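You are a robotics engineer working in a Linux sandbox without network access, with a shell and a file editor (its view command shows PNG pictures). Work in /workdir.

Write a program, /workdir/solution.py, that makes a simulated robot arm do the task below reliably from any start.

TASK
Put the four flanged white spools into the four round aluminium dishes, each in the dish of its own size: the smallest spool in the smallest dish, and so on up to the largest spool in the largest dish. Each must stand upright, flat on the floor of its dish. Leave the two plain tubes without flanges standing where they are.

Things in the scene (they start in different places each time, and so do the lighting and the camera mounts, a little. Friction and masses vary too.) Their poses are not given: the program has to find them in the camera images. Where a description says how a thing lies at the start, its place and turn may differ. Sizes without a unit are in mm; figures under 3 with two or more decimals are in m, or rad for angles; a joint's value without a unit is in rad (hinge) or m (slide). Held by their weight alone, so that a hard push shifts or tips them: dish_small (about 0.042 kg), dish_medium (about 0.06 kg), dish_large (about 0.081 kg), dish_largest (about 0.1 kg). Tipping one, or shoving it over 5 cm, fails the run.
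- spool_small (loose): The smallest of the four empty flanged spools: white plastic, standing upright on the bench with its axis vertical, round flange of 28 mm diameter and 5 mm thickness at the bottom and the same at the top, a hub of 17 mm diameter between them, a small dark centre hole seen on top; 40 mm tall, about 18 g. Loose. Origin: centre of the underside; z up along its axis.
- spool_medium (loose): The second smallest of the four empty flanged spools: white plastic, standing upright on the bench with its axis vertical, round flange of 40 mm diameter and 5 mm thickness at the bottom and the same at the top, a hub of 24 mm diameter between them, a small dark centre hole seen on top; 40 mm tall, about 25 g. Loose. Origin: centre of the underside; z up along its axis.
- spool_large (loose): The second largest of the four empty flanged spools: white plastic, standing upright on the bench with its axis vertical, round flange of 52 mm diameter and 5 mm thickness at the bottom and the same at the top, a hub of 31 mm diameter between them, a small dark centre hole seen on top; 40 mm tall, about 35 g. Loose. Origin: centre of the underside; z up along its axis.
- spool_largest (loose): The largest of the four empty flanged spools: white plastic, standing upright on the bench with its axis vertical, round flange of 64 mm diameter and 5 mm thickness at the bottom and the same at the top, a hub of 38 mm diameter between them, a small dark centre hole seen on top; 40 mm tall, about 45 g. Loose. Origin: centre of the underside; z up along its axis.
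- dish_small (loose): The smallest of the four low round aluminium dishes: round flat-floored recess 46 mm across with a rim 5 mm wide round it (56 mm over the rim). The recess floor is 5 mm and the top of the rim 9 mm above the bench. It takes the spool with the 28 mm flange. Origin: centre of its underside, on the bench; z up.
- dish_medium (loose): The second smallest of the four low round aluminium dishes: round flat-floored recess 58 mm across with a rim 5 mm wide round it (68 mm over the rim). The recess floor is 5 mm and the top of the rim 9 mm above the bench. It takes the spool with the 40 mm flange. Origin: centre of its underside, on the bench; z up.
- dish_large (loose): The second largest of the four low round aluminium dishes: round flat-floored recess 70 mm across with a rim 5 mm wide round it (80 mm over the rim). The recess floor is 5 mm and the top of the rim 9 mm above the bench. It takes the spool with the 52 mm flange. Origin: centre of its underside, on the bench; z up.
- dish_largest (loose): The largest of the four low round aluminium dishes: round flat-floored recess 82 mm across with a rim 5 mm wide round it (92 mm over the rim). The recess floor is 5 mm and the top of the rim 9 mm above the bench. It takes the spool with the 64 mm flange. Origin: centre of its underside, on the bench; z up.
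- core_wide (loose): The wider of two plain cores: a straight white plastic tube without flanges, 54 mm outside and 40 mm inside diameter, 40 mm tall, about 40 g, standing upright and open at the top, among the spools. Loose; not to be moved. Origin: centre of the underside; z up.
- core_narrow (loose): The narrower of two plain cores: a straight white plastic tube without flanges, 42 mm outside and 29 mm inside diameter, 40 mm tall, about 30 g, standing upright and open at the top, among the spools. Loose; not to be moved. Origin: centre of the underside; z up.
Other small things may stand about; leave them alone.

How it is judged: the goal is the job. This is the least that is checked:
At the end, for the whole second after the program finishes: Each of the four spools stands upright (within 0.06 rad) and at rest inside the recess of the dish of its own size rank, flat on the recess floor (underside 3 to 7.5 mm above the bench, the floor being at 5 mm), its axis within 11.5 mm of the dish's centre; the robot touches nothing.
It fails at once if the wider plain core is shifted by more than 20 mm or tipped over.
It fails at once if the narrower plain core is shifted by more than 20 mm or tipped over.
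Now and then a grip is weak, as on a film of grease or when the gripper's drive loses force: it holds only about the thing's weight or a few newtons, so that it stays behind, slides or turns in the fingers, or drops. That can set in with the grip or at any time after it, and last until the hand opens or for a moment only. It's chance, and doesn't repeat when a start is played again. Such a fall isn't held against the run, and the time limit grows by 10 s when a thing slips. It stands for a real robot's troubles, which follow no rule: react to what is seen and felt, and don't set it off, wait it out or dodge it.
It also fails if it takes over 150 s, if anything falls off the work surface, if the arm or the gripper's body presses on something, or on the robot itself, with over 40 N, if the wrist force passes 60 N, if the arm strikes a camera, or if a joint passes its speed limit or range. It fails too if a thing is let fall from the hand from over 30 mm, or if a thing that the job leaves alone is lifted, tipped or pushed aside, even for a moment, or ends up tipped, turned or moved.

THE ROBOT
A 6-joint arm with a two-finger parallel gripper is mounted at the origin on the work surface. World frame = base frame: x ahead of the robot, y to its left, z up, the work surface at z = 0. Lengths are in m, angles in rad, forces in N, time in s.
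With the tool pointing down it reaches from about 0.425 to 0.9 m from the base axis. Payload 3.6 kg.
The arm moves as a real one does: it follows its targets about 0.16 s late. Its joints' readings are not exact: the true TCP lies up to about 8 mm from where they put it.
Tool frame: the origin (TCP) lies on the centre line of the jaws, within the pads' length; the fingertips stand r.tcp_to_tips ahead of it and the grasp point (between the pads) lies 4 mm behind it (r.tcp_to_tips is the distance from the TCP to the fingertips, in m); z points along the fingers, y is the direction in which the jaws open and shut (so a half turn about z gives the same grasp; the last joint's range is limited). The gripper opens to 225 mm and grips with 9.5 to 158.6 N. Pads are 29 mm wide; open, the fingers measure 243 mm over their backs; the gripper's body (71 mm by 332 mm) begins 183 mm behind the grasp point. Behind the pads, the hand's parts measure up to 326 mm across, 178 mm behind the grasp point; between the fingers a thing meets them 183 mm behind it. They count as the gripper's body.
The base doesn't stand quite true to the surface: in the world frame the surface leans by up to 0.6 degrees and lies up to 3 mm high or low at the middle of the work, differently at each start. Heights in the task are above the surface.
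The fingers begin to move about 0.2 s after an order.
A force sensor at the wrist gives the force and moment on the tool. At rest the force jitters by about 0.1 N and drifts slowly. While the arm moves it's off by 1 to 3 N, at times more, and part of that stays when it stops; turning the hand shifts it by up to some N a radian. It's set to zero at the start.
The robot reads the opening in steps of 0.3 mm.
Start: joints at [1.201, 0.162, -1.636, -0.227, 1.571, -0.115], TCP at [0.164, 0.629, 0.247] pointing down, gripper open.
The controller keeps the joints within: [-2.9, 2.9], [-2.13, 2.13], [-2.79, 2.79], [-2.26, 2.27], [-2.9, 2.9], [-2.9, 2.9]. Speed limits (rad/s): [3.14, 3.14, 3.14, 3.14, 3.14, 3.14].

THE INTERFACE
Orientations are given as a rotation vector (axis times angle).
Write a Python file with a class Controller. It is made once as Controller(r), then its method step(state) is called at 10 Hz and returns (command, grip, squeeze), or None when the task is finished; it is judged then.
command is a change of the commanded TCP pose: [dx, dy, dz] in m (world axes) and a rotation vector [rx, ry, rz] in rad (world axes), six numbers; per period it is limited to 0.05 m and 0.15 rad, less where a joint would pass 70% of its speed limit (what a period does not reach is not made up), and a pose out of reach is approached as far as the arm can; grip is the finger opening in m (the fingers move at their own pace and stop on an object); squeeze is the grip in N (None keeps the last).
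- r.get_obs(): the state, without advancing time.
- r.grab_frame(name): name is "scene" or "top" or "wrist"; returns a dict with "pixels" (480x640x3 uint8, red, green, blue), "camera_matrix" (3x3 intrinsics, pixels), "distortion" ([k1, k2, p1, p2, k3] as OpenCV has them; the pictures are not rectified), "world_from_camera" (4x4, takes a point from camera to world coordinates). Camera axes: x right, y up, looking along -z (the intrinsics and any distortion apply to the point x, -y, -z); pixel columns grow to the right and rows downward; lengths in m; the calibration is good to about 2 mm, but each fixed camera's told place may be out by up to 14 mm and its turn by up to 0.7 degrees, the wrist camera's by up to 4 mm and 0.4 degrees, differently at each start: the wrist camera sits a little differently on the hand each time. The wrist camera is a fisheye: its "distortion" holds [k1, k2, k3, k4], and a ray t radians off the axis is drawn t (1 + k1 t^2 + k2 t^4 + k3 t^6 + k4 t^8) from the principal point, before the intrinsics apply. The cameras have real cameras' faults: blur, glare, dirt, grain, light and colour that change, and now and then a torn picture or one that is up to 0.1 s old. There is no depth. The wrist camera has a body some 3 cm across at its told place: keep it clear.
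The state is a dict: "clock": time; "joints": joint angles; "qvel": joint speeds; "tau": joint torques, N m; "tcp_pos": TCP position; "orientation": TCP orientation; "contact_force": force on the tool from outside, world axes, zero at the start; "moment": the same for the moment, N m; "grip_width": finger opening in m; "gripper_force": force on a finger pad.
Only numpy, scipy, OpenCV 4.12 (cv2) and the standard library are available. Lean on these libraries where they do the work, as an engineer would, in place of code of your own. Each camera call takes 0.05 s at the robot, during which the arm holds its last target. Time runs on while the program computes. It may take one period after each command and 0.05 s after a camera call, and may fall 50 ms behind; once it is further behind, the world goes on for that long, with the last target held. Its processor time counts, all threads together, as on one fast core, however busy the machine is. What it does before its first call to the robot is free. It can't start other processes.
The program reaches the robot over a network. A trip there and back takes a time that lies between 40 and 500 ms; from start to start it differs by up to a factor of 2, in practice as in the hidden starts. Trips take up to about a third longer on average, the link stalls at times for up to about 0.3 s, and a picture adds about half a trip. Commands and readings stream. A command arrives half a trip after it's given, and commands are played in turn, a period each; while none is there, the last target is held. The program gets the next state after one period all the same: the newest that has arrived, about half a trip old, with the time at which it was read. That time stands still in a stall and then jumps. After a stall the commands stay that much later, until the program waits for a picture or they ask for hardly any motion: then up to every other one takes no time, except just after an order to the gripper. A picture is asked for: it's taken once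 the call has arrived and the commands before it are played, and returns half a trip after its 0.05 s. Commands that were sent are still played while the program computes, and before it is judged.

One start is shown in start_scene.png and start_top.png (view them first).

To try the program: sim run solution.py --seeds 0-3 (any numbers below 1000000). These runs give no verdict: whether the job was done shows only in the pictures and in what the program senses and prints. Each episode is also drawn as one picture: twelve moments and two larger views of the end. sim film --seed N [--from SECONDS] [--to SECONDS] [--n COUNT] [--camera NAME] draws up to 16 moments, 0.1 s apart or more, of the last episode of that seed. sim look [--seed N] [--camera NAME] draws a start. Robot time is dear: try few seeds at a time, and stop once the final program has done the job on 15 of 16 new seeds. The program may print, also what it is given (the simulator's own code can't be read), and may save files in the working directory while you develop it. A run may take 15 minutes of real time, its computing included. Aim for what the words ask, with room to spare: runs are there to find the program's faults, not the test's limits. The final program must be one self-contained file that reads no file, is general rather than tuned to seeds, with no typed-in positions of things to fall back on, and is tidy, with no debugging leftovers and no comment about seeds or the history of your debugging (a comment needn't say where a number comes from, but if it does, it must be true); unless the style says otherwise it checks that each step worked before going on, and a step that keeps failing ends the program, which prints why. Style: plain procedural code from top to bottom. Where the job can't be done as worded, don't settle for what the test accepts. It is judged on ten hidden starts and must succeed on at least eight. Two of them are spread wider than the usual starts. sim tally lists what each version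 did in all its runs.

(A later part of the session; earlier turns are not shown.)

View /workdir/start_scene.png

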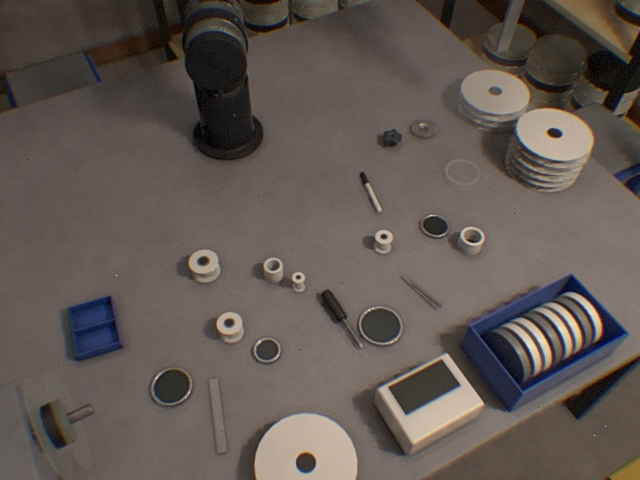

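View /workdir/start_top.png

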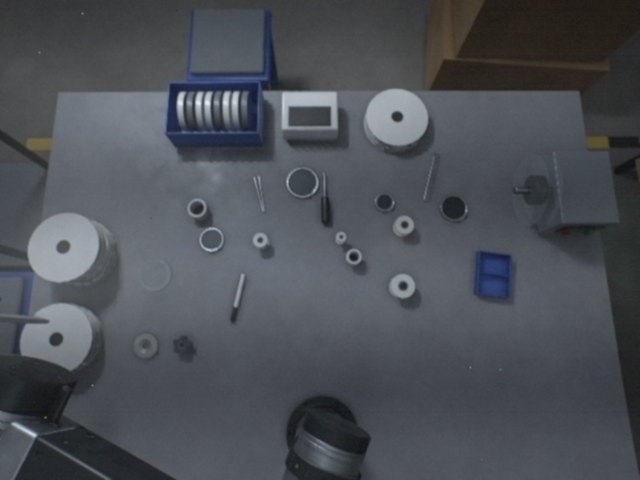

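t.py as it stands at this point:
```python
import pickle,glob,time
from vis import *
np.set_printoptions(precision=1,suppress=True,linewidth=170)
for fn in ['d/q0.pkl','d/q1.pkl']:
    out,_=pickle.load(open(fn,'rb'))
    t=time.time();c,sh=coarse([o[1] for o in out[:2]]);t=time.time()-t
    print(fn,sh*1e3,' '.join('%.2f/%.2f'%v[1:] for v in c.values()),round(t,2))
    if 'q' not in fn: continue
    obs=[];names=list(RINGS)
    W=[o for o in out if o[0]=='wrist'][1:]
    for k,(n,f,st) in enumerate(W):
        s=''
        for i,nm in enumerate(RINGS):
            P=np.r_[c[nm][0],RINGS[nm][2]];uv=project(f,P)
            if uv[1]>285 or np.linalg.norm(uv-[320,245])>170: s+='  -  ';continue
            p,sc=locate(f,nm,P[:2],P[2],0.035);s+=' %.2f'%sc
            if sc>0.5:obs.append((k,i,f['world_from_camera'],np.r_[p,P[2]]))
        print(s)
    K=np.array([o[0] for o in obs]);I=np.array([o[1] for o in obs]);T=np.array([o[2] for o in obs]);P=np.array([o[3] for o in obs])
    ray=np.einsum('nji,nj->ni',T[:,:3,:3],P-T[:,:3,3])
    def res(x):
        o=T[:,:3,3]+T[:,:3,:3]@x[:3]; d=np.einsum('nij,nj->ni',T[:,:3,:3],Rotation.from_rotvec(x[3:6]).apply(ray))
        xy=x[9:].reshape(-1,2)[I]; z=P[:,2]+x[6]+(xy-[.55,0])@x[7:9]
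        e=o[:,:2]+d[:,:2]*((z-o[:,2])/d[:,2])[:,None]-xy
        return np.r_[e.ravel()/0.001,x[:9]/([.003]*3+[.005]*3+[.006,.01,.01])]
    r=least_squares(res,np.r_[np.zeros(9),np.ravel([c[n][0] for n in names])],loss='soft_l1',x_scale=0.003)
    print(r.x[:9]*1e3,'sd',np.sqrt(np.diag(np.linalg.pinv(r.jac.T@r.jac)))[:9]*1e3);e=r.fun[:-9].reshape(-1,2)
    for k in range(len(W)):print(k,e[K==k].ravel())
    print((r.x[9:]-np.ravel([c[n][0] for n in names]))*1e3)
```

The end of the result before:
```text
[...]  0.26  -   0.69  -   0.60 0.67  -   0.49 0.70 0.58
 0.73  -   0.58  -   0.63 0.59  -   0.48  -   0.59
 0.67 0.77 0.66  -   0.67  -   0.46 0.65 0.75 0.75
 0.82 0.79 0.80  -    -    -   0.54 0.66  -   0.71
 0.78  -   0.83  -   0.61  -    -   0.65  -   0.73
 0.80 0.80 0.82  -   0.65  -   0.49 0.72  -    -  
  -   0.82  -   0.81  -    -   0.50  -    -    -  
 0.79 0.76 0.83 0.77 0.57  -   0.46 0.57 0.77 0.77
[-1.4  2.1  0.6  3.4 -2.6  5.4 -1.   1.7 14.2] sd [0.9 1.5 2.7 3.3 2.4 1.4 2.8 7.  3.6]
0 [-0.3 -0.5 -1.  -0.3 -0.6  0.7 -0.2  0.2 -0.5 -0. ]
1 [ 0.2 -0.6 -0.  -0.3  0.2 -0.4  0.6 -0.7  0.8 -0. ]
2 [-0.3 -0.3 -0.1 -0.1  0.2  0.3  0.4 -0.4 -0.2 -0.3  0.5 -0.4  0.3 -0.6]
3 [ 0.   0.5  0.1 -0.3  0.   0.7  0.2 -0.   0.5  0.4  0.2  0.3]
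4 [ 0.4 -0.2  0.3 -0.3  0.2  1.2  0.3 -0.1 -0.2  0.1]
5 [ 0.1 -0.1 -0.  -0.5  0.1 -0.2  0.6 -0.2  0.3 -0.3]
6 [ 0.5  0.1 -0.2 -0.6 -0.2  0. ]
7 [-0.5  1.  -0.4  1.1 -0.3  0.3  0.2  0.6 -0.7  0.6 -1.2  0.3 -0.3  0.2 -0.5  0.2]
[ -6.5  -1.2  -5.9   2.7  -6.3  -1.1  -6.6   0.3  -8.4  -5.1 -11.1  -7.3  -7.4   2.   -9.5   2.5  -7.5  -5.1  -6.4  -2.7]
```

```bash
cd /workdir; cat > solution.py <<'E'
"""Put four flanged spools into the dishes of their sizes.

Seen from above, every spool, dish and core is a bright ring of known radii at a
known height. The two fixed cameras say roughly where each ring is. A few wrist
pictures then fix the rings, the bench plane and the wrist camera's mount
together. Each spool is measured again just before it is gripped, carried low
around the other things, set down by feel and checked in a last picture.

Functions that move the robot are generators yielding one command per period.
"""
from types import SimpleNamespace

import cv2
import numpy as np
from scipy.ndimage import map_coordinates
from scipy.optimize import least_squares
from scipy.spatial.transform import Rotation

# Inner radius, outer radius and height of the ring on top of each thing.
RINGS = {
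    "spool_small": (0.005, 0.014, 0.040),
    "spool_medium": (0.007, 0.020, 0.040),
    "spool_large": (0.009, 0.026, 0.040),
    "spool_largest": (0.011, 0.032, 0.040),
    "dish_small": (0.023, 0.028, 0.009),
    "dish_medium": (0.029, 0.034, 0.009),
    "dish_large": (0.035, 0.040, 0.009),
    "dish_largest": (0.041, 0.046, 0.009),
    "core_wide": (0.020, 0.027, 0.040),
    "core_narrow": (0.0145, 0.021, 0.040),
}
SPOOLS = [name for name in RINGS if name.startswith("spool")]
DISH_OF = {name: name.replace("spool", "dish") for name in SPOOLS}
DISHES = list(DISH_OF.values())
DISH_FLOOR = 0.005
SEATED = 0.007          # largest accepted distance between a spool's axis and its dish's

# The searched part of the bench, and the least ring score that counts as seen.
AREA_LOW, AREA_HIGH, AREA_CELL = np.array([0.1, -0.65]), np.array([0.92, 0.65]), 0.0025
GOOD_SCORE = 0.5

# Heights of the fingertips above the bench.
GRIP_HEIGHT = 0.018
CARRY_HEIGHT = 0.056    # a spool that slips out has only a short way to fall
HOVER_HEIGHT = 0.070
CLEAR_HEIGHT = 0.100    # a held spool passes over the other spools and the cores

PERIOD = 0.1
TRAVEL_SPEED, CARRY_SPEED, LIFT_SPEED, LOWER_SPEED, TOUCH_SPEED = 0.35, 0.17, 0.08, 0.04, 0.006
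TURN_SPEED = 1.1
REACH = (0.425, 0.88)
HAND_HALF_LENGTH = 0.17
HAND_Y_LIMIT = 0.50     # the hand's ends keep off the sides of the bench where they can
FINGER_GAP = 0.010      # between each open pad and the flange
SQUEEZE = 14.0
MAX_TRIES = 5


class Failure(Exception):
    """A step that cannot be made to work."""


# ---------------------------------------------------------------- pictures

def grid(low, high, cell):
    """World x, y of a square grid; x runs along the first axis."""
    axes = [np.arange(a, b, cell) for a, b in zip(low, high)]
    return np.stack(np.meshgrid(*axes, indexing="ij"), axis=-1)


AREA = grid(AREA_LOW, AREA_HIGH, AREA_CELL)


def project(frame, points):
    """Pixels at which world points appear."""
    pose, matrix, k = frame["world_from_camera"], frame["camera_matrix"], frame["distortion"]
    local = (points - pose[:3, 3]) @ pose[:3, :3] * [1, -1, -1]
    flat = local[..., :2] / local[..., 2:]
    if len(k) == 4:
        return cv2.fisheye.distortPoints(flat.reshape(1, -1, 2), matrix, k).reshape(flat.shape)
    r2 = np.sum(flat ** 2, axis=-1, keepdims=True)
    return flat * (1 + r2 * (k[0] + r2 * (k[1] + r2 * k[4]))) * np.diag(matrix)[:2] + matrix[:2, 2]


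def plan_view(frame, xy, z):
    """The picture resampled on the grid xy at height z, where level circles are round."""
    pixels = project(frame, np.dstack([xy, np.full(xy.shape[:2], z)])).astype(np.float32)
    return cv2.remap(frame["pixels"], pixels, None, cv2.INTER_CUBIC, borderMode=cv2.BORDER_REPLICATE)


def edges(view, cell):
    """Brightness gradient, scaled by the strongest one nearby so that lighting drops out."""
    grey = np.log(cv2.cvtColor(view, cv2.COLOR_RGB2GRAY).astype(np.float32) + 30)
    grey = cv2.GaussianBlur(grey, (0, 0), 0.001 / cell)
    gx = cv2.Sobel(grey, -1, 0, 1, scale=0.001 / (8 * cell))
    gy = cv2.Sobel(grey, -1, 1, 0, scale=0.001 / (8 * cell))
    window = 2 * int(0.0045 / cell) + 1
    strongest = cv2.dilate(cv2.magnitude(gx, gy), np.ones((window, window))) + 0.01
    return gx / strongest, gy / strongest


def outward_edge(gradient, radius, cell):
    """For each centre, the mean outward gradient on a circle."""
    n = int(radius / cell) + 2
    u, v = np.mgrid[-n:n + 1, -n:n + 1] * cell
    distance = np.hypot(u, v) + 1e-9
    weight = np.maximum(0, 1 - abs(distance - radius) / cell)
    weight = weight / weight.sum() / distance
    return cv2.filter2D(gradient[0], -1, weight * u) + cv2.filter2D(gradient[1], -1, weight * v)


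def ring_score(gradient, name, cell):
    """For each centre, how well the named thing's ring fits there (at most 1)."""
    inner, outer, _ = RINGS[name]
    if name in DISHES:
        # The thin rim blurs wider than it is, and may be as grey as the bench.
        return (0.7 * outward_edge(gradient, inner - 0.0005, cell)
                - 0.3 * outward_edge(gradient, outer + 0.001, cell))
    return np.sqrt(np.maximum(outward_edge(gradient, inner, cell), 0)
                   * np.maximum(-outward_edge(gradient, outer, cell), 0))


def peak(scores):
    return np.unravel_index(scores.argmax(), scores.shape)


def locate(frame, name, near, z, reach, taken=()):
    """Centre and score of the best ring within reach of a place, leaving out taken places."""
    cell = 0.001
    half = reach + RINGS[name][1] + 0.006
    xy = grid(near - half, near + half, cell)
    scores = ring_score(edges(plan_view(frame, xy, z), cell), name, cell)
    allowed = np.linalg.norm(xy - near, axis=-1) < reach
    for place in taken:
        allowed &= np.linalg.norm(xy - place, axis=-1) > 0.02
    i, j = peak(np.where(allowed, scores, -1))
    around = np.s_[i - 2:i + 3, j - 2:j + 3]
    weight = np.maximum(scores[around] - 0.8 * scores[i, j], 1e-9)
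    return np.tensordot(weight, xy[around], 2) / weight.sum(), scores[i, j]


def area_scores(frame):
    heights = {z for _, _, z in RINGS.values()}
    gradients = {z: edges(plan_view(frame, AREA, z), AREA_CELL) for z in heights}
    return {name: ring_score(gradients[z], name, AREA_CELL) for name, (_, _, z) in RINGS.items()}


def bench_contrast(frame):
    """How far each cell of the area differs from the bare bench around it."""
    view = cv2.GaussianBlur(plan_view(frame, AREA, 0.01), (0, 0), 1)
    bench = cv2.medianBlur(cv2.resize(view, None, fx=0.25, fy=0.25, interpolation=cv2.INTER_AREA), 31)
    bench = cv2.resize(bench, view.shape[1::-1])
    return abs(np.log((view + 10.0) / (bench + 10.0))).max(axis=-1)


def rough_layout(top, scene):
    """Rough places of all things, their lowest score, and a map of other clutter.

    The two cameras are aligned on the spools. Rings that look alike then differ
    by height: only the right one scores at the same place in both pictures.
    """
    from_top, from_scene = area_scores(top), area_scores(scene)
    shifts = [np.subtract(peak(from_top[name]), peak(from_scene[name])) for name in SPOOLS]
    half_shift = np.round(np.median(shifts, axis=0) / 2).astype(int)

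    def aligned(top_map, scene_map):
        return np.roll(top_map, -half_shift, (0, 1)), np.roll(scene_map, half_shift, (0, 1))

    joint = {}
    for name in RINGS:
        both = [cv2.dilate(m, np.ones((5, 5))) for m in aligned(from_top[name], from_scene[name])]
        joint[name] = cv2.GaussianBlur((both[0] + both[1]) / 2, (0, 0), 1)
    clutter = np.clip(np.minimum(*aligned(bench_contrast(top), bench_contrast(scene))) / 0.4 - 0.3, 0, 1)

    places, lowest = {}, 1.0
    while joint:
        name = max(joint, key=lambda n: joint[n].max())
        scores = joint.pop(name)
        places[name], lowest = AREA[peak(scores)], scores.max()
        distance = np.linalg.norm(AREA - places[name], axis=-1) - RINGS[name][1]
        clutter[distance < 0.01] = 0
        for other in joint:
            joint[other][distance < RINGS[other][1] - 0.005] = 0
    return places, lowest, clutter.astype(np.float32)


def fit_sightings(sightings, rough):
    """Fit wrist camera mount, bench plane and places to (name, camera pose, point) sightings."""
    names = list(rough)
    start = np.array([rough[name] for name in names])
    index = np.array([names.index(name) for name, _, _ in sightings])
    poses = np.array([pose for _, pose, _ in sightings])
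    points = np.array([point for _, _, point in sightings])
    turns, origins = poses[:, :3, :3], poses[:, :3, 3]
    rays = np.einsum("nji,nj->ni", turns, points - origins)
    middle = start.mean(axis=0)
    spread = np.repeat([0.003, 0.005, 0.006, 0.01], [3, 3, 1, 2])

    def residuals(x):
        places = x[9:].reshape(-1, 2)
        eye = origins + turns @ x[:3]
        ray = np.einsum("nij,nj->ni", turns, Rotation.from_rotvec(x[3:6]).apply(rays))
        z = points[:, 2] + x[6] + (places[index] - middle) @ x[7:9]
        miss = eye[:, :2] + ray[:, :2] * (z - eye[:, 2])[:, None] / ray[:, 2:] - places[index]
        warp = places - start - np.mean(places - start, axis=0)
        return np.r_[miss.ravel() / 0.001, x[:9] / spread, warp.ravel() / 0.02]

    fit = least_squares(residuals, np.r_[np.zeros(9), start.ravel()], loss="soft_l1", x_scale=0.003, ftol=1e-5)
    mount = np.eye(4)
    mount[:3, :3], mount[:3, 3] = Rotation.from_rotvec(fit.x[3:6]).as_matrix(), fit.x[:3]
    plane = np.r_[fit.x[7:9], fit.x[6] - middle @ fit.x[7:9]]
    misses = np.linalg.norm(fit.fun[:2 * len(index)].reshape(-1, 2), axis=1) * 0.001
    return mount, plane, dict(zip(names, fit.x[9:].reshape(-1, 2))), misses


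def wrist_picture(bot):
    frame = dict(bot.r.grab_frame("wrist"))
    frame["world_from_camera"] = frame["world_from_camera"] @ bot.mount
    return frame


def in_clear_view(frame, point):
    """Whether a point lies in the sharp part of the wrist picture, above the hand's body."""
    right, down = project(frame, point) - frame["camera_matrix"][:2, 2]
    return down < 40 and np.hypot(right, down) < 160


# ---------------------------------------------------------------- planning

def bench_z(bot, xy):
    return xy @ bot.plane[:2] + bot.plane[2]


def tcp_at(bot, xy, height):
    """TCP positions that put the fingertips at a height above the bench."""
    return np.concatenate([xy, (bench_z(bot, xy) + height + bot.r.tcp_to_tips)[..., None]], axis=-1)


def stand_height(bot, spool):
    """Height above the bench of what a spool stands on."""
    on_dish = any(np.linalg.norm(bot.places[spool] - bot.places[dish]) < RINGS[dish][1] for dish in DISHES)
    return DISH_FLOOR if on_dish else 0.0


def tall_things(spool):
    return [name for name in RINGS if name != spool and name not in DISHES]


def clearance(bot, points, names):
    """Distance from each point to the nearest of the named things."""
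    return np.min([np.linalg.norm(points - bot.places[n], axis=-1) - RINGS[n][1] for n in names], axis=0)


def clutter_near(bot, points, radius):
    """The most clutter (0 to 1) within a radius of each point."""
    size = 2 * int(radius / AREA_CELL) + 1
    grown = cv2.dilate(bot.clutter, cv2.getStructuringElement(cv2.MORPH_ELLIPSE, (size, size)))
    return map_coordinates(grown, np.moveaxis((points - AREA_LOW) / AREA_CELL, -1, 0), order=1)


def best_yaw(bot, spool, xy):
    """The hand's turn that leaves the open fingers most room round a spool at xy."""
    yaws = np.arctan2(xy[1], xy[0]) + np.linspace(-np.pi / 2, np.pi / 2, 25)
    inside = RINGS[spool][1] + FINGER_GAP
    outline = np.array([(x, side * (inside + y))
                        for x in (-0.015, 0, 0.015) for y in (0, 0.012) for side in (-1, 1)])
    fingers = xy + np.einsum("nij,kj->nki", Rotation.from_euler("z", yaws).as_matrix()[:, :2, :2], outline)
    cost = (np.maximum(0, 0.02 - clearance(bot, fingers, tall_things(spool)).min(axis=1)) / 0.005
            + 2 * clutter_near(bot, fingers, 0.008).max(axis=1)
            + np.maximum(0, abs(xy[1]) + HAND_HALF_LENGTH * abs(np.cos(yaws)) - HAND_Y_LIMIT) / 0.02
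            + 0.3 * abs(yaws - bot.yaw))
    return yaws[cost.argmin()]


def arc(start, goal):
    """A path in the plane that swings round the base and so stays within reach."""
    radius = np.linspace(np.hypot(*start), np.hypot(*goal), 50)
    angle = np.linspace(np.arctan2(start[1], start[0]), np.arctan2(goal[1], goal[0]), 50)
    return np.c_[radius * np.cos(angle), radius * np.sin(angle)]


def carry_route(bot, spool):
    """A short path to the spool's dish over bare bench, and the height to carry it at."""
    start, goal = bot.target[:2], bot.places[DISH_OF[spool]]
    radius = RINGS[spool][1]
    along = (goal - start) / np.linalg.norm(goal - start)
    t = np.linspace(0, 1, 50)
    bends = np.linspace(-0.36, 0.36, 25)
    swerves = np.array([3 * t * (1 - t) * (a * (1 - t) + b * t) for a in bends for b in bends])
    routes = arc(start, goal) + swerves[..., None] * [-along[1], along[0]]

    room = clearance(bot, routes, tall_things(spool)) - radius
    other_dishes = [dish for dish in DISHES if dish != DISH_OF[spool]]
    reach = np.linalg.norm(routes, axis=-1)
    hazard = (12 * np.clip(1 - room / 0.035, 0, 1) ** 2
              + 2 * (clearance(bot, routes, other_dishes) < radius + 0.005)
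              + 3 * clutter_near(bot, routes, radius + 0.008)
              + 100 * ((reach < min(REACH[0], reach[0, 0] - 0.005)) | (reach > REACH[1])))
    steps = np.linalg.norm(np.diff(routes, axis=1), axis=-1)
    blocked = room.min(axis=1) < 0.012
    best = np.argmin(np.sum(steps * (1 + hazard[:, 1:]), axis=1) + 0.6 * blocked)
    return routes[best], CLEAR_HEIGHT if blocked[best] else CARRY_HEIGHT


# ---------------------------------------------------------------- motion

def hold(bot):
    return np.zeros(6), bot.opening, SQUEEZE


def follow(bot, path, yaw, speed, stop=None):
    """Run along a path of TCP positions while turning to yaw; False if stop() cut it short."""
    path = np.vstack([bot.target, path])
    run = np.r_[0, np.cumsum(np.linalg.norm(np.diff(path, axis=0), axis=1) + 1e-9)]
    first_yaw = bot.yaw
    cruise = max(run[-1] / speed, abs(yaw - first_yaw) / TURN_SPEED) / PERIOD
    ramp = min(5, 1 + int(cruise)) if speed > TOUCH_SPEED else 1
    pace = np.convolve(np.ones(int(cruise) + 1), np.ones(ramp))
    for share in np.cumsum(pace) / pace.sum():
        if stop and stop():
            return False
        position = np.array([np.interp(share * run[-1], run, column) for column in path.T])
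        turn = first_yaw + share * (yaw - first_yaw)
        command = np.r_[position - bot.target, 0, 0, turn - bot.yaw]
        bot.target, bot.yaw = position, turn
        yield command, bot.opening, SQUEEZE
    return True


def settle(bot, stop=None):
    """Wait until the arm rests at its target; False if stop() comes true first."""
    for _ in range(40):
        yield hold(bot)
        if stop and stop():
            return False
        if (np.linalg.norm(bot.state["tcp_pos"] - bot.target) < 0.003
                and abs(turn_of(bot.state) - bot.yaw) < 0.01 and abs(bot.state["qvel"]).max() < 0.012):
            return True
    raise Failure(f"the arm does not get to {bot.target.round(3)}")


def turn_of(state):
    x_axis = Rotation.from_rotvec(state["orientation"]).apply([1, 0, 0])
    return np.arctan2(x_axis[1], x_axis[0])


def move(bot, path, yaw, speed, stop=None):
    return (yield from follow(bot, path, yaw, speed, stop)) and (yield from settle(bot, stop))


def rise(bot, height):
    goal = tcp_at(bot, bot.target[:2], height)
    if goal[2] > bot.target[2] + 0.002:
        yield from follow(bot, goal, bot.yaw, LIFT_SPEED)


def travel(bot, xy, height, yaw):
    """Take the empty hand to a place above the things."""
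    yield from rise(bot, HOVER_HEIGHT)
    route = arc(bot.target[:2], xy)
    heights = np.linspace(bot.target[2], tcp_at(bot, xy, height)[2], len(route))
    yield from move(bot, np.c_[route, heights], yaw, TRAVEL_SPEED)


def pressing(bot, limit):
    """A test for an upward force on the tool that has grown by limit since now."""
    before = bot.state["contact_force"][2]
    return lambda: bot.state["contact_force"][2] - before > limit


def open_fingers(bot, spool):
    bot.opening = 2 * (RINGS[spool][1] + FINGER_GAP)
    for _ in range(40):
        if abs(bot.state["grip_width"] - bot.opening) < 0.003:
            return
        yield hold(bot)
    raise Failure("the fingers do not open")


def holding(bot, spool):
    return abs(bot.state["grip_width"] - 2 * RINGS[spool][1]) < 0.004


# ---------------------------------------------------------------- the job

def find_things(bot):
    """Find all things roughly with the fixed cameras."""
    for _ in range(3):
        bot.places, lowest, bot.clutter = rough_layout(bot.r.grab_frame("top"), bot.r.grab_frame("scene"))
        if lowest > 0.42:
            return
        yield hold(bot)
    raise Failure("the fixed cameras do not show all spools, dishes and cores")


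def survey(bot):
    """Look over the things with the hand turned both ways, and calibrate on them."""
    rough = bot.places
    low, high = np.min(list(rough.values()), axis=0), np.max(list(rough.values()), axis=0)
    x = np.clip((low[0] + high[0]) / 2, 0.5, 0.7)
    bot.opening = 0.0
    sightings = []
    for _ in range(2):
        for share, yaw in ((0.7, 1.4), (0.35, 1.4), (0.62, -1.4), (0.3, -1.4)):
            yield from travel(bot, np.array([x, low[1] + share * (high[1] - low[1])]), CLEAR_HEIGHT, yaw)
            frame = bot.r.grab_frame("wrist")
            for name, (_, _, z) in RINGS.items():
                if in_clear_view(frame, np.r_[rough[name], z]):
                    xy, score = locate(frame, name, rough[name], z, 0.035)
                    if score > (0.42 if name in DISHES else 0.58):
                        sightings.append((name, frame["world_from_camera"], np.r_[xy, z]))
        if len(sightings) < 12:
            continue
        mount, plane, places, misses = fit_sightings(sightings, rough)
        if np.median(misses) < 0.0015:
            bot.mount, bot.plane, bot.places = mount, plane, places
            offset = np.mean([places[name] - rough[name] for name in rough], axis=0)
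            bot.clutter = np.roll(bot.clutter, np.round(offset / AREA_CELL).astype(int), (0, 1))
            return
    raise Failure("the wrist camera's pictures do not agree on where the things are")


def measure(bot, name, z, reach, least=GOOD_SCORE):
    """Update a thing's place from the wrist camera; a surprise must show in two pictures."""
    last = bot.places[name]
    taken = [bot.places[other] for other in tall_things(name)] if name in SPOOLS else []
    for _ in range(3):
        xy, score = locate(wrist_picture(bot), name, bot.places[name], z, reach, taken)
        if score > least:
            if np.linalg.norm(xy - last) < 0.003:
                bot.places[name] = xy
                return True
            last = xy
        yield hold(bot)
    return False


def spool_top_z(bot, spool):
    return bench_z(bot, bot.places[spool]) + stand_height(bot, spool) + RINGS[spool][2]


def search(bot, spool):
    """Look round a spool's last known place from a few sides."""
    xy = bot.places[spool]
    for turn in (0, 1.3, -1.3):
        yaw = np.arctan2(xy[1], xy[0]) + turn
        stand = xy - 0.08 * np.array([np.cos(yaw), np.sin(yaw)])
        stand *= max(1, REACH[0] / np.linalg.norm(stand))
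        yield from travel(bot, stand, CLEAR_HEIGHT, yaw)
        if (yield from measure(bot, spool, spool_top_z(bot, spool), 0.14, 0.58)):
            return
    raise Failure(f"{spool} is not standing near where it was last seen; it may have tipped over")


def inspect(bot, spool):
    """Hover over a spool, ready to grip it, and measure where it stands."""
    for _ in range(3):
        bot.opening = 2 * (RINGS[spool][1] + FINGER_GAP)
        yield from travel(bot, bot.places[spool], HOVER_HEIGHT, best_yaw(bot, spool, bot.places[spool]))
        yield from open_fingers(bot, spool)
        if (yield from measure(bot, spool, spool_top_z(bot, spool), 0.02)):
            return
        yield from search(bot, spool)
    raise Failure(f"{spool} cannot be made out from above")


def grip(bot, spool):
    """Lower the open fingers round a spool and close them on its top flange."""
    xy = bot.places[spool]
    bumped = pressing(bot, 8.0)
    path = [tcp_at(bot, xy, HOVER_HEIGHT - 0.01), tcp_at(bot, xy, stand_height(bot, spool) + GRIP_HEIGHT)]
    if not (yield from move(bot, path, bot.yaw, LOWER_SPEED, bumped)):
        return False
    bot.opening = 2 * RINGS[spool][1] - 0.010
    for _ in range(25):
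        yield hold(bot)
        if holding(bot, spool) and bot.state["gripper_force"] > SQUEEZE / 2:
            return True
    yield from open_fingers(bot, spool)
    return False


def carry(bot, spool):
    """Take the gripped spool to above its dish; False if it is lost on the way."""
    def lost():
        if holding(bot, spool):
            bot.places[spool] = bot.state["tcp_pos"][:2].copy()
        return not holding(bot, spool)

    route, height = carry_route(bot, spool)
    yaw = best_yaw(bot, spool, route[-1])
    return ((yield from move(bot, tcp_at(bot, route[0], height), bot.yaw, LIFT_SPEED, lost))
            and (yield from move(bot, tcp_at(bot, route, height), yaw, CARRY_SPEED, lost)))


def set_down(bot, spool):
    """Lower the held spool until the floor of its dish is felt, and let go."""
    xy = bot.places[DISH_OF[spool]]
    contact = DISH_FLOOR + GRIP_HEIGHT
    if (yield from move(bot, tcp_at(bot, xy, contact + 0.004), bot.yaw, LOWER_SPEED, pressing(bot, 6.0))):
        yield from move(bot, tcp_at(bot, xy, contact - 0.005), bot.yaw, TOUCH_SPEED, pressing(bot, 3.0))
    yield from open_fingers(bot, spool)
    bot.places[spool] = xy


def job(bot):
    yield from find_things(bot)
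    yield from survey(bot)
    tries = dict.fromkeys(SPOOLS, 0)
    pending = list(SPOOLS)
    while pending:
        spool = min(pending, key=lambda name: np.linalg.norm(bot.places[name] - bot.target[:2]))
        yield from inspect(bot, spool)
        offset = np.linalg.norm(bot.places[spool] - bot.places[DISH_OF[spool]])
        if offset < SEATED:
            print(f"{spool} stands in its dish, {offset * 1000:.1f} mm off centre")
            pending.remove(spool)
            continue
        tries[spool] += 1
        if tries[spool] > MAX_TRIES:
            raise Failure(f"{spool} is not in its dish after {MAX_TRIES} tries")
        if not (yield from grip(bot, spool)):
            print(f"{spool} was not gripped")
        elif not (yield from carry(bot, spool)):
            print(f"{spool} slipped out of the fingers")
        else:
            yield from set_down(bot, spool)
    print("done: all four spools are in their dishes")


class Controller:
    def __init__(self, r):
        start = r.get_obs()
        self.bot = SimpleNamespace(
            r=r, state=start, target=np.array(start["tcp_pos"]), yaw=turn_of(start),
            opening=start["grip_width"], mount=np.eye(4), plane=np.zeros(3), places={}, clutter=None)
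        self.commands = job(self.bot)

    def step(self, state):
        self.bot.state = state
        try:
            return next(self.commands, None)
        except Failure as reason:
            print(f"stopped: {reason}")
            return None
E
cat > hook.py <<'E'

import pickle as _pk, time as _tm
np.set_printoptions(precision=1,suppress=True,linewidth=170)
_L=dict(frames=[],log=[],ev=[])
def _wrapgen(n):
    f=globals()[n]
    def g(bot,*a,**k):
        t=bot.state['clock']; _L['ph']=n
        res=yield from f(bot,*a,**k)
        print(f"  [{t:.1f}-{bot.state['clock']:.1f}] {n} {a[:1]} -> {res} yaw {bot.yaw:.2f} w {bot.state['grip_width']*1e3:.1f} gf {bot.state['gripper_force']:.1f}")
        return res
    globals()[n]=g
for _n in ('find_things','survey','inspect','search','grip','carry','set_down'): _wrapgen(_n)
_fs=fit_sightings
def fit_sightings(s,r):
    o=_fs(s,r); print('  fit',len(s),'mount',o[0][:3,3]*1e3,'plane',o[1]*1e3,'miss',np.median(o[3])*1e3,o[3].max()*1e3,[sum(x[0]==n for x in s) for n in RINGS]); return o
_lo=locate
def locate(frame,name,near,z,reach,taken=()):
    xy,s=_lo(frame,name,near,z,reach,taken)
    _L['ev'].append((len(_L['frames'])-1,frame['world_from_camera'],name,near,z,xy,s))
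    if _L['ph']!='survey': print('     loc',name,(xy-near)*1e3,round(float(s),2))
    return xy,s
_cr=carry_route
def carry_route(bot,spool):
    r,h=_cr(bot,spool); _L.setdefault('routes',[]).append((spool,r,h,dict(bot.places))); return r,h
class _R:
    def __init__(s,r): s.r=r; s.tcp_to_tips=r.tcp_to_tips; s.get_obs=r.get_obs
    def grab_frame(s,n):
        f=s.r.grab_frame(n); _L['frames'].append((n,f,_L.get('ph'),_L['log'][-1][0] if _L['log'] else None)); return f
_C=Controller
class Controller(_C):
    def __init__(s,r): super().__init__(_R(r))
    def step(s,st):
        _L['log'].append((st,s.bot.target.copy(),_L.get('ph')))
        c=super().step(st)
        if c is None:
            _L['bot']={k:v for k,v in vars(s.bot).items() if k!='r'}
            k=0
            while True:
                try: f=open(f'd/r{k}.pkl','xb');break
                except FileExistsError:k+=1
            _pk.dump(_L,f);f.close();print('saved',k)
        return c
E
cat > t.py <<'E'
import pickle,glob,time
from solution import *
ims=[]
for fn in sorted(glob.glob('d/g*.pkl')):
    out,_=pickle.load(open(fn,'rb'))
    t=time.time();p,l,c=rough_layout(out[0][1],out[1][1]);print(l,time.time()-t)
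    bot=SimpleNamespace(places=p,clutter=c,yaw=0)
    im=plan_view(out[0][1],AREA,0.02)[...,::-1].copy(); im[...,2]=np.maximum(im[...,2],c*255)
    for s in SPOOLS:
        bot.target=np.r_[p[s],0];t=time.time();r,h=carry_route(bot,s)
        cv2.polylines(im,[((r-AREA_LOW)/AREA_CELL)[:,::-1].astype(np.int32)],False,(0,255,0) if h<.08 else (255,0,255))
        p[s]=p[DISH_OF[s]]
    print(time.time()-t);ims.append(im)
cv2.imwrite('m.png',np.vstack([np.hstack(ims[i:i+3]) for i in range(0,12,3)]))
E
python3 t.py | paste - -
```

View /workdir/m.png

```text
0.6262205 0.6734540462493896	0.02080512046813965
0.47060686 0.6519627571105957	0.01840353012084961
0.5638336 0.6604001522064209	0.018766403198242188
0.56653595 0.65769362449646	0.020587444305419922
0.58207834 0.6470293998718262	0.018806934356689453
0.5872646 0.6393921375274658	0.018477201461791992
0.5854041 0.6709210872650146	0.019463300704956055
0.5536265 0.6618340015411377	0.019242286682128906
0.5630608 0.6639668941497803	0.01851940155029297
0.54808164 0.6639857292175293	0.018883705139160156
0.6617028 0.667658805847168	0.018673419952392578
0.5212749 0.6452209949493408	0.017986536026000977
```

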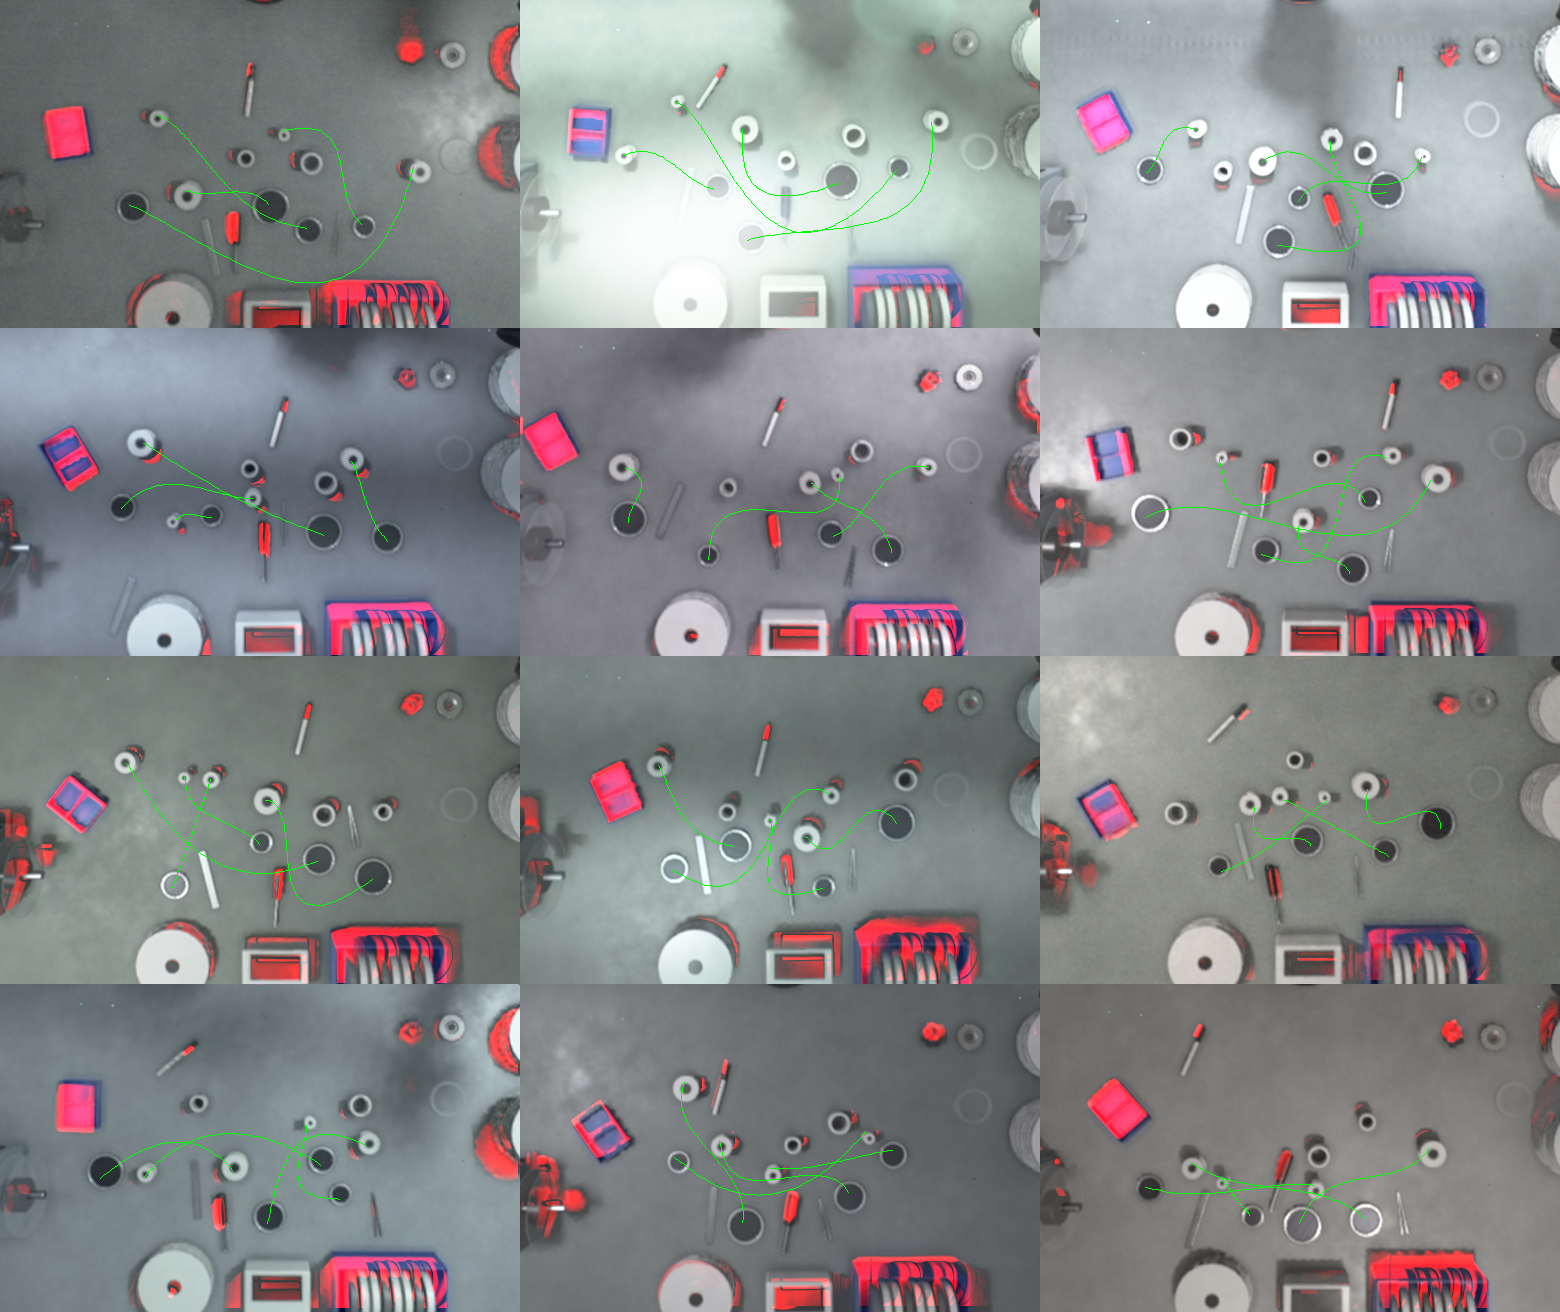

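```bash
cd /workdir; python3 - <<'E'
s=open('solution.py').read()
s=s.replace("""    clutter = np.clip(np.minimum(*aligned(bench_contrast(top), bench_contrast(scene))) / 0.4 - 0.3, 0, 1)
""","""    contrast = np.mean(aligned(bench_contrast(top), bench_contrast(scene)), axis=0)
    clutter = np.clip((contrast - 0.12) / 0.3, 0, 1)
""")
s=s.replace("""    reach = np.linalg.norm(routes, axis=-1)
    hazard""","""    reach = np.linalg.norm(routes, axis=-1)
    # Beyond the span of the things there may be tall equipment.
    places = np.array(list(bot.places.values()))
    outside = np.any((routes < places.min(axis=0) - [0.06, 0.01]) | (routes > places.max(axis=0) + 0.01), axis=-1)
    hazard""")
s=s.replace("""100 * ((reach < min(REACH[0], reach[0, 0] - 0.005)) | (reach > REACH[1])))""","""1000 * (outside | (reach < min(MIN_REACH, reach[0, 0] - 0.005))))""")
s=s.replace("REACH = (0.425, 0.88)","MIN_REACH = 0.425").replace("REACH[0]","MIN_REACH")
open('solution.py','w').write(s)
E
python3 t.py >/dev/null; cat solution.py hook.py > dev.py; sim run dev.py --seeds 1-2
```

```text
seed 1: ran (69.92 s, 0.62 s of it while the program computed)
  peaks (forces smoothed over 0.04 s; joint_speed as a share of its limit): {'wrist_N': 21.36, 'joint_speed': 0.38}
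  printed:
      [0.0-0.0] find_things () -> None yaw 1.32 w 224.8 gf 0.0
      fit 22 mount [2.8 2.  0.1] plane [-8.6  7.1  5.6] miss 0.31916712413759146 0.6589178973089642 [3, 2, 2, 2, 3, 2, 3, 2, 2, 1]
      [0.0-11.4] survey () -> None yaw -1.40 w 0.6 gf 0.0
         loc spool_small [0.  0.2] 0.8
      [11.4-13.5] inspect ('spool_small',) -> None yaw -0.54 w 48.0 gf 0.0
      [13.5-16.7] grip ('spool_small',) -> True yaw -0.54 w 27.2 gf 14.0
      [16.7-20.7] carry ('spool_small',) -> True yaw -0.48 w 27.2 gf 14.0
      [20.7-24.4] set_down ('spool_small',) -> None yaw -0.48 w 47.8 gf 0.0
         loc spool_small [1.9 0.9] 0.66
      [24.4-25.9] inspect ('spool_small',) -> None yaw -0.48 w 48.0 gf 0.0
    spool_small stands in its dish, 2.1 mm off centre
         loc spool_medium [ 0.4 -0.4] 0.83
      [25.9-27.6] inspect ('spool_medium',) -> None yaw -0.42 w 60.1 gf 0.0
      [27.6-30.7] grip ('spool_medium',) -> True yaw -0.42 w 39.2 gf 14.3
      [30.7-34.8] carry ('spool_medium',) -> True yaw -0.47 w 39.2 gf 14.0
      [34.8-38.5] set_down ('spool_medium',) -> None yaw -0.47 w 57.5 gf 0.0
         loc spool_medium [2.  1.2] 0.68
      [38.5-40.1] inspect ('spool_medium',) -> None yaw -0.47 w 60.1 gf 0.0
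    spool_medium stands in its dish, 2.3 mm off centre
         loc spool_large [ 0.5 -0.3] 0.83
      [40.1-41.9] inspect ('spool_large',) -> None yaw -0.53 w 72.1 gf 0.0
      [41.9-45.1] grip ('spool_large',) -> True yaw -0.53 w 51.2 gf 14.0
      [45.1-50.2] carry ('spool_large',) -> True yaw -0.56 w 51.2 gf 14.0
      [50.2-53.1] set_down ('spool_large',) -> None yaw -0.56 w 70.6 gf 0.0
         loc spool_large [1.3 0.7] 0.78
      [53.1-54.6] inspect ('spool_large',) -> None yaw -0.56 w 72.1 gf 0.0
    spool_large stands in its dish, 1.5 mm off centre
         loc spool_largest [-0.1  0.4] 0.83
      [54.6-56.7] inspect ('spool_largest',) -> None yaw -0.50 w 84.1 gf 0.0
      [56.7-59.9] grip ('spool_largest',) -> True yaw -0.50 w 63.5 gf 14.0
      [59.9-63.4] carry ('spool_largest',) -> True yaw -0.49 w 63.5 gf 14.0
      [63.4-66.7] set_down ('spool_largest',) -> None yaw -0.49 w 81.8 gf 0.0
         loc spool_largest [1.3 0.1] 0.68
      [66.7-68.2] inspect ('spool_largest',) -> None yaw -0.49 w 84.1 gf 0.0
    spool_largest stands in its dish, 1.3 mm off centre
    done: all four spools are in their dishes
    saved 0
seed 2: ran (74.95 s, 0.64 s of it while the program computed)
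  peaks (forces smoothed over 0.04 s; joint_speed as a share of its limit): {'wrist_N': 21.05, 'joint_speed': 0.39}
  printed:
      [0.0-0.0] find_things () -> None yaw 1.32 w 224.8 gf 0.0
      fit 15 mount [-0.4  2.8 -0.1] plane [0.1 2.3 2.4] miss 0.1219517971780775 0.4896332084965461 [2, 1, 2, 1, 2, 1, 1, 2, 2, 1]
      [0.0-12.3] survey () -> None yaw -1.40 w 0.6 gf 0.0
         loc spool_small [ 0.6 -2. ] 0.8
      [12.3-13.7] inspect ('spool_small',) -> None yaw -1.36 w 48.0 gf 0.0
      [13.7-17.0] grip ('spool_small',) -> True yaw -1.36 w 27.2 gf 14.0
      [17.0-21.3] carry ('spool_small',) -> True yaw -1.18 w 27.2 gf 14.0
      [21.3-23.9] set_down ('spool_small',) -> None yaw -1.18 w 45.8 gf 0.0
         loc spool_small [2.2 0.9] 0.69
      [23.9-25.4] inspect ('spool_small',) -> None yaw -1.18 w 48.0 gf 0.0
    spool_small stands in its dish, 2.4 mm off centre
         loc spool_large [ 0.3 -0.7] 0.83
      [25.4-27.2] inspect ('spool_large',) -> None yaw -1.42 w 72.1 gf 0.0
      [27.2-30.3] grip ('spool_large',) -> True yaw -1.42 w 51.5 gf 17.3
      [30.3-34.8] carry ('spool_large',) -> True yaw -1.38 w 51.2 gf 14.0
      [34.8-38.6] set_down ('spool_large',) -> None yaw -1.38 w 71.2 gf 0.0
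         loc spool_large [ 2.6 -0.9] 0.74
      [38.6-40.2] inspect ('spool_large',) -> None yaw -1.38 w 72.1 gf 0.0
    spool_large stands in its dish, 2.8 mm off centre
         loc spool_medium [ 1.5 -3.6] 0.8
         loc spool_medium [ 1.4 -3.5] 0.79
      [40.2-42.3] inspect ('spool_medium',) -> None yaw -1.34 w 60.1 gf 0.0
      [42.3-45.7] grip ('spool_medium',) -> True yaw -1.34 w 39.2 gf 14.0
      [45.7-51.9] carry ('spool_medium',) -> True yaw -0.96 w 39.2 gf 14.0
      [51.9-54.7] set_down ('spool_medium',) -> None yaw -0.96 w 57.5 gf 0.0
         loc spool_medium [1.4 1.7] 0.64
      [54.7-56.2] inspect ('spool_medium',) -> None yaw -0.96 w 60.1 gf 0.0
    spool_medium stands in its dish, 2.2 mm off centre
         loc spool_largest [-3.9 -4.6] 0.83
         loc spool_largest [-3.9 -4.4] 0.83
      [56.2-60.4] inspect ('spool_largest',) -> None yaw -2.32 w 84.1 gf 0.0
      [60.4-63.5] grip ('spool_largest',) -> True yaw -2.32 w 63.5 gf 14.4
      [63.5-68.6] carry ('spool_largest',) -> True yaw -1.52 w 63.2 gf 14.0
      [68.6-71.7] set_down ('spool_largest',) -> None yaw -1.52 w 82.7 gf 0.0
         loc spool_largest [ 2.6 -0. ] 0.78
      [71.7-73.2] inspect ('spool_largest',) -> None yaw -1.52 w 84.1 gf 0.0
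    spool_largest stands in its dish, 2.6 mm off centre
    done: all four spools are in their dishes
    saved 1
seed 1 drawn, picture: /workdir/pics/film_17_1.png
seed 2 drawn, picture: /workdir/pics/film_17_2.png
2 run
```

View /workdir/pics/film_17_2.png

```bash
cd /workdir; cat > an.py <<'E'
import pickle,sys
from solution import *
np.set_printoptions(precision=1,suppress=True,linewidth=170)
ims=[]
for k in sys.argv[1:]:
    L=pickle.load(open(f'd/r{k}.pkl','rb'));b=SimpleNamespace(**L['bot'])
    row=[]
    for i,T,name,near,z,xy,s in L['ev']:
        n,f,ph,st=L['frames'][i]
        if ph=='survey':continue
        f=dict(f,world_from_camera=T)
        im=cv2.resize(plan_view(f,grid(xy-.07,xy+.0701,.001),z)[...,::-1],(210,210))
        d=DISH_OF.get(name,name)
        if np.linalg.norm(xy-b.places[d])<0.02:
            p,sc=locate(f,d,b.places[d],bench_z(b,xy)+.009,0.012);print(name,'dish moved',(p-b.places[d])*1e3,round(float(sc),2),'rel',(xy-p)*1e3)
        row.append(im)
    ims+=row+[row[0]*0]*(-len(row)%8)
    prev=None;out=''
    for st,t,ph in L['log']:
        if ph=='set_down':
            if prev!=ph: f0=st['contact_force'][2];out+='\n'
            h=(st['tcp_pos'][2]-bench_z(b,t[:2])-.008-.023)*1e3
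            if h<5: out+=' %.1f:%.0f'%(h,st['contact_force'][2]-f0)
        prev=ph
    print(out)
cv2.imwrite('m.png',np.vstack([np.hstack(ims[i:i+8]) for i in range(0,len(ims),8)]))
E
python3 an.py 0 1
```

View /workdir/m.png

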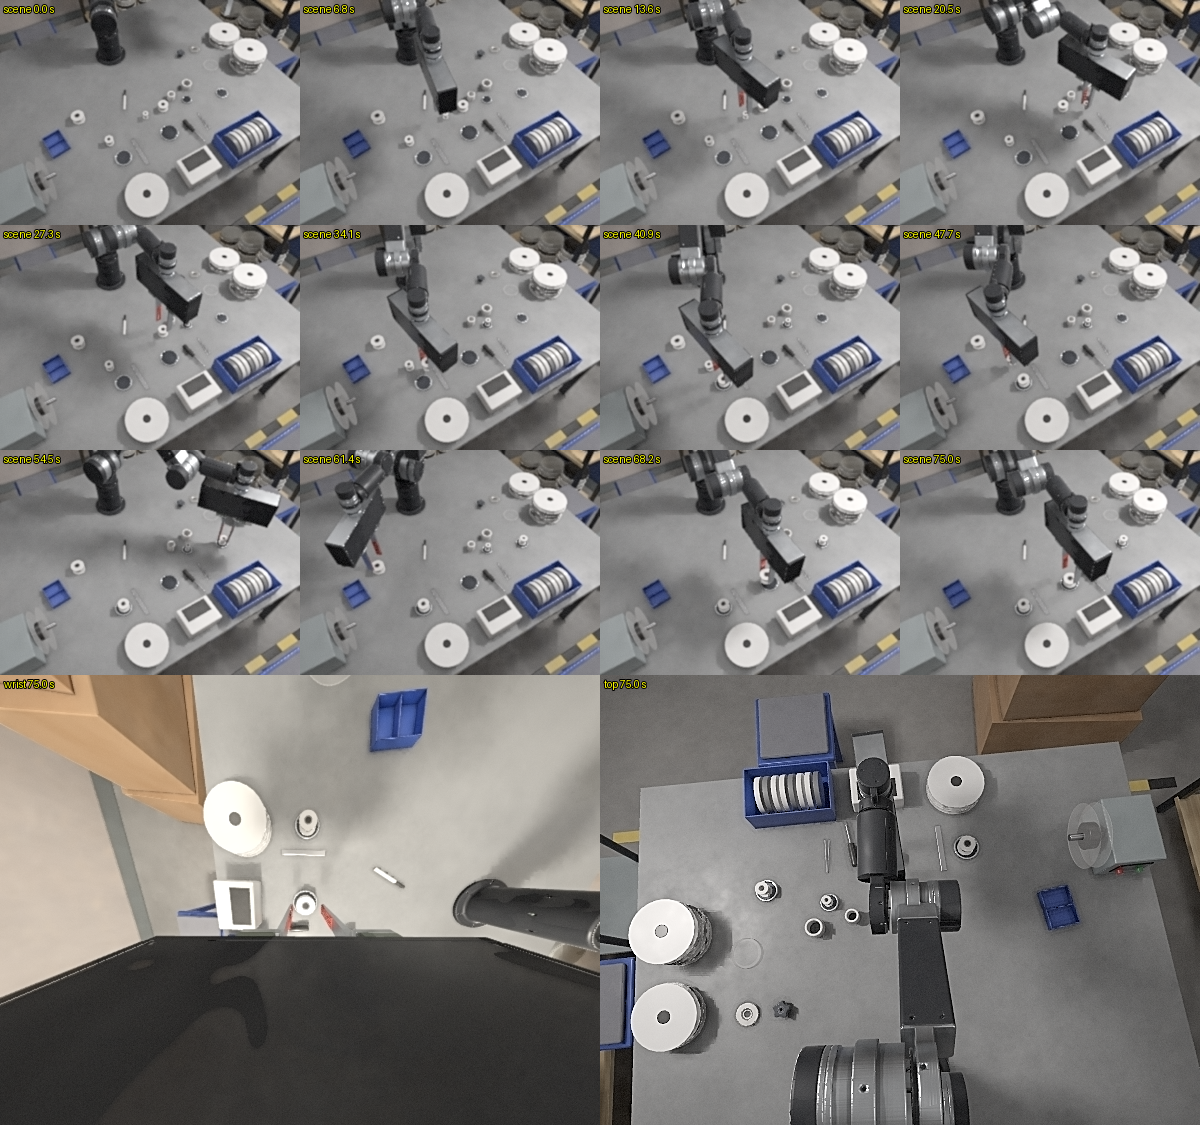

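```text
spool_small dish moved [ 1.5 -0.6] 0.51 rel [0.4 1.5]
spool_medium dish moved [1.6 0.1] 0.47 rel [0.4 1.1]
spool_large dish moved [ 1.  -1.6] 0.45 rel [0.3 2.3]
spool_largest dish moved [-0.2 -0.6] 0.49 rel [1.4 0.7]

 4.9:-0 4.7:-0 4.6:0 4.6:0 4.5:0 4.2:-0 3.7:0 3.0:0 2.5:0 2.0:-0 1.3:0 0.8:0 0.3:-0 -0.3:0 -0.8:0 -0.9:5 -1.0:11 -1.1:15 -1.1:17 -1.1:18 -2.8:-0 -3.1:0 -3.1:0
 5.0:-0 4.6:0 4.6:0 4.6:0 4.5:0 4.1:0 3.7:0 3.0:0 2.5:0 2.0:0 1.3:0 0.8:0 0.3:0 -0.3:0 -0.9:0 -1.5:0 -1.7:5 -1.8:9 -1.9:12 -1.9:16 -1.9:16 -3.2:-0 -3.7:1
 4.6:0 4.6:-0 4.6:0 4.5:0 4.1:0 3.6:-0 3.0:-0 2.8:4 2.8:8 2.7:9 2.7:9 2.7:15 1.7:-1 0.7:0
 4.7:0 4.6:0 4.6:0 4.6:0 4.3:0 3.7:0 3.1:0 2.6:0 1.9:0 1.4:0 0.9:1 0.8:9 0.7:13 0.7:18 0.7:21 0.6:21 -0.6:0 -1.3:0
spool_small dish moved [ 2.5 -0.1] 0.44 rel [-0.3  1. ]
spool_large dish moved [ 2.9 -2.1] 0.41 rel [-0.2  1.2]
spool_medium dish moved [ 2.5 -0.4] 0.45 rel [-1.1  2.1]
spool_largest dish moved [ 2.3 -0.4] 0.39 rel [0.3 0.3]

 4.9:15 4.9:18 4.7:19 4.7:21 3.1:-1 2.7:0
 4.7:0 4.6:0 4.6:0 4.6:1 4.3:0 3.9:0 3.2:0 2.7:0 2.1:0 1.6:0 1.0:0 0.7:0 0.1:0 0.1:0 -0.7:6 -0.8:7 -0.8:9 -0.9:13 -0.9:16 -0.9:18 -1.9:-0 -3.0:-0 -3.1:1
 4.7:-0 4.6:0 4.6:0 4.6:0 4.3:0 3.8:0 3.6:5 3.5:9 3.5:12 3.4:16 3.4:16 2.2:-1 1.3:0
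 4.7:0 4.6:-0 4.6:0 4.6:0 4.3:0 3.8:0 3.5:0 2.8:0 2.6:4 2.5:9 2.4:14 2.4:17 2.4:19 1.1:-1 0.4:-0 0.3:1
```

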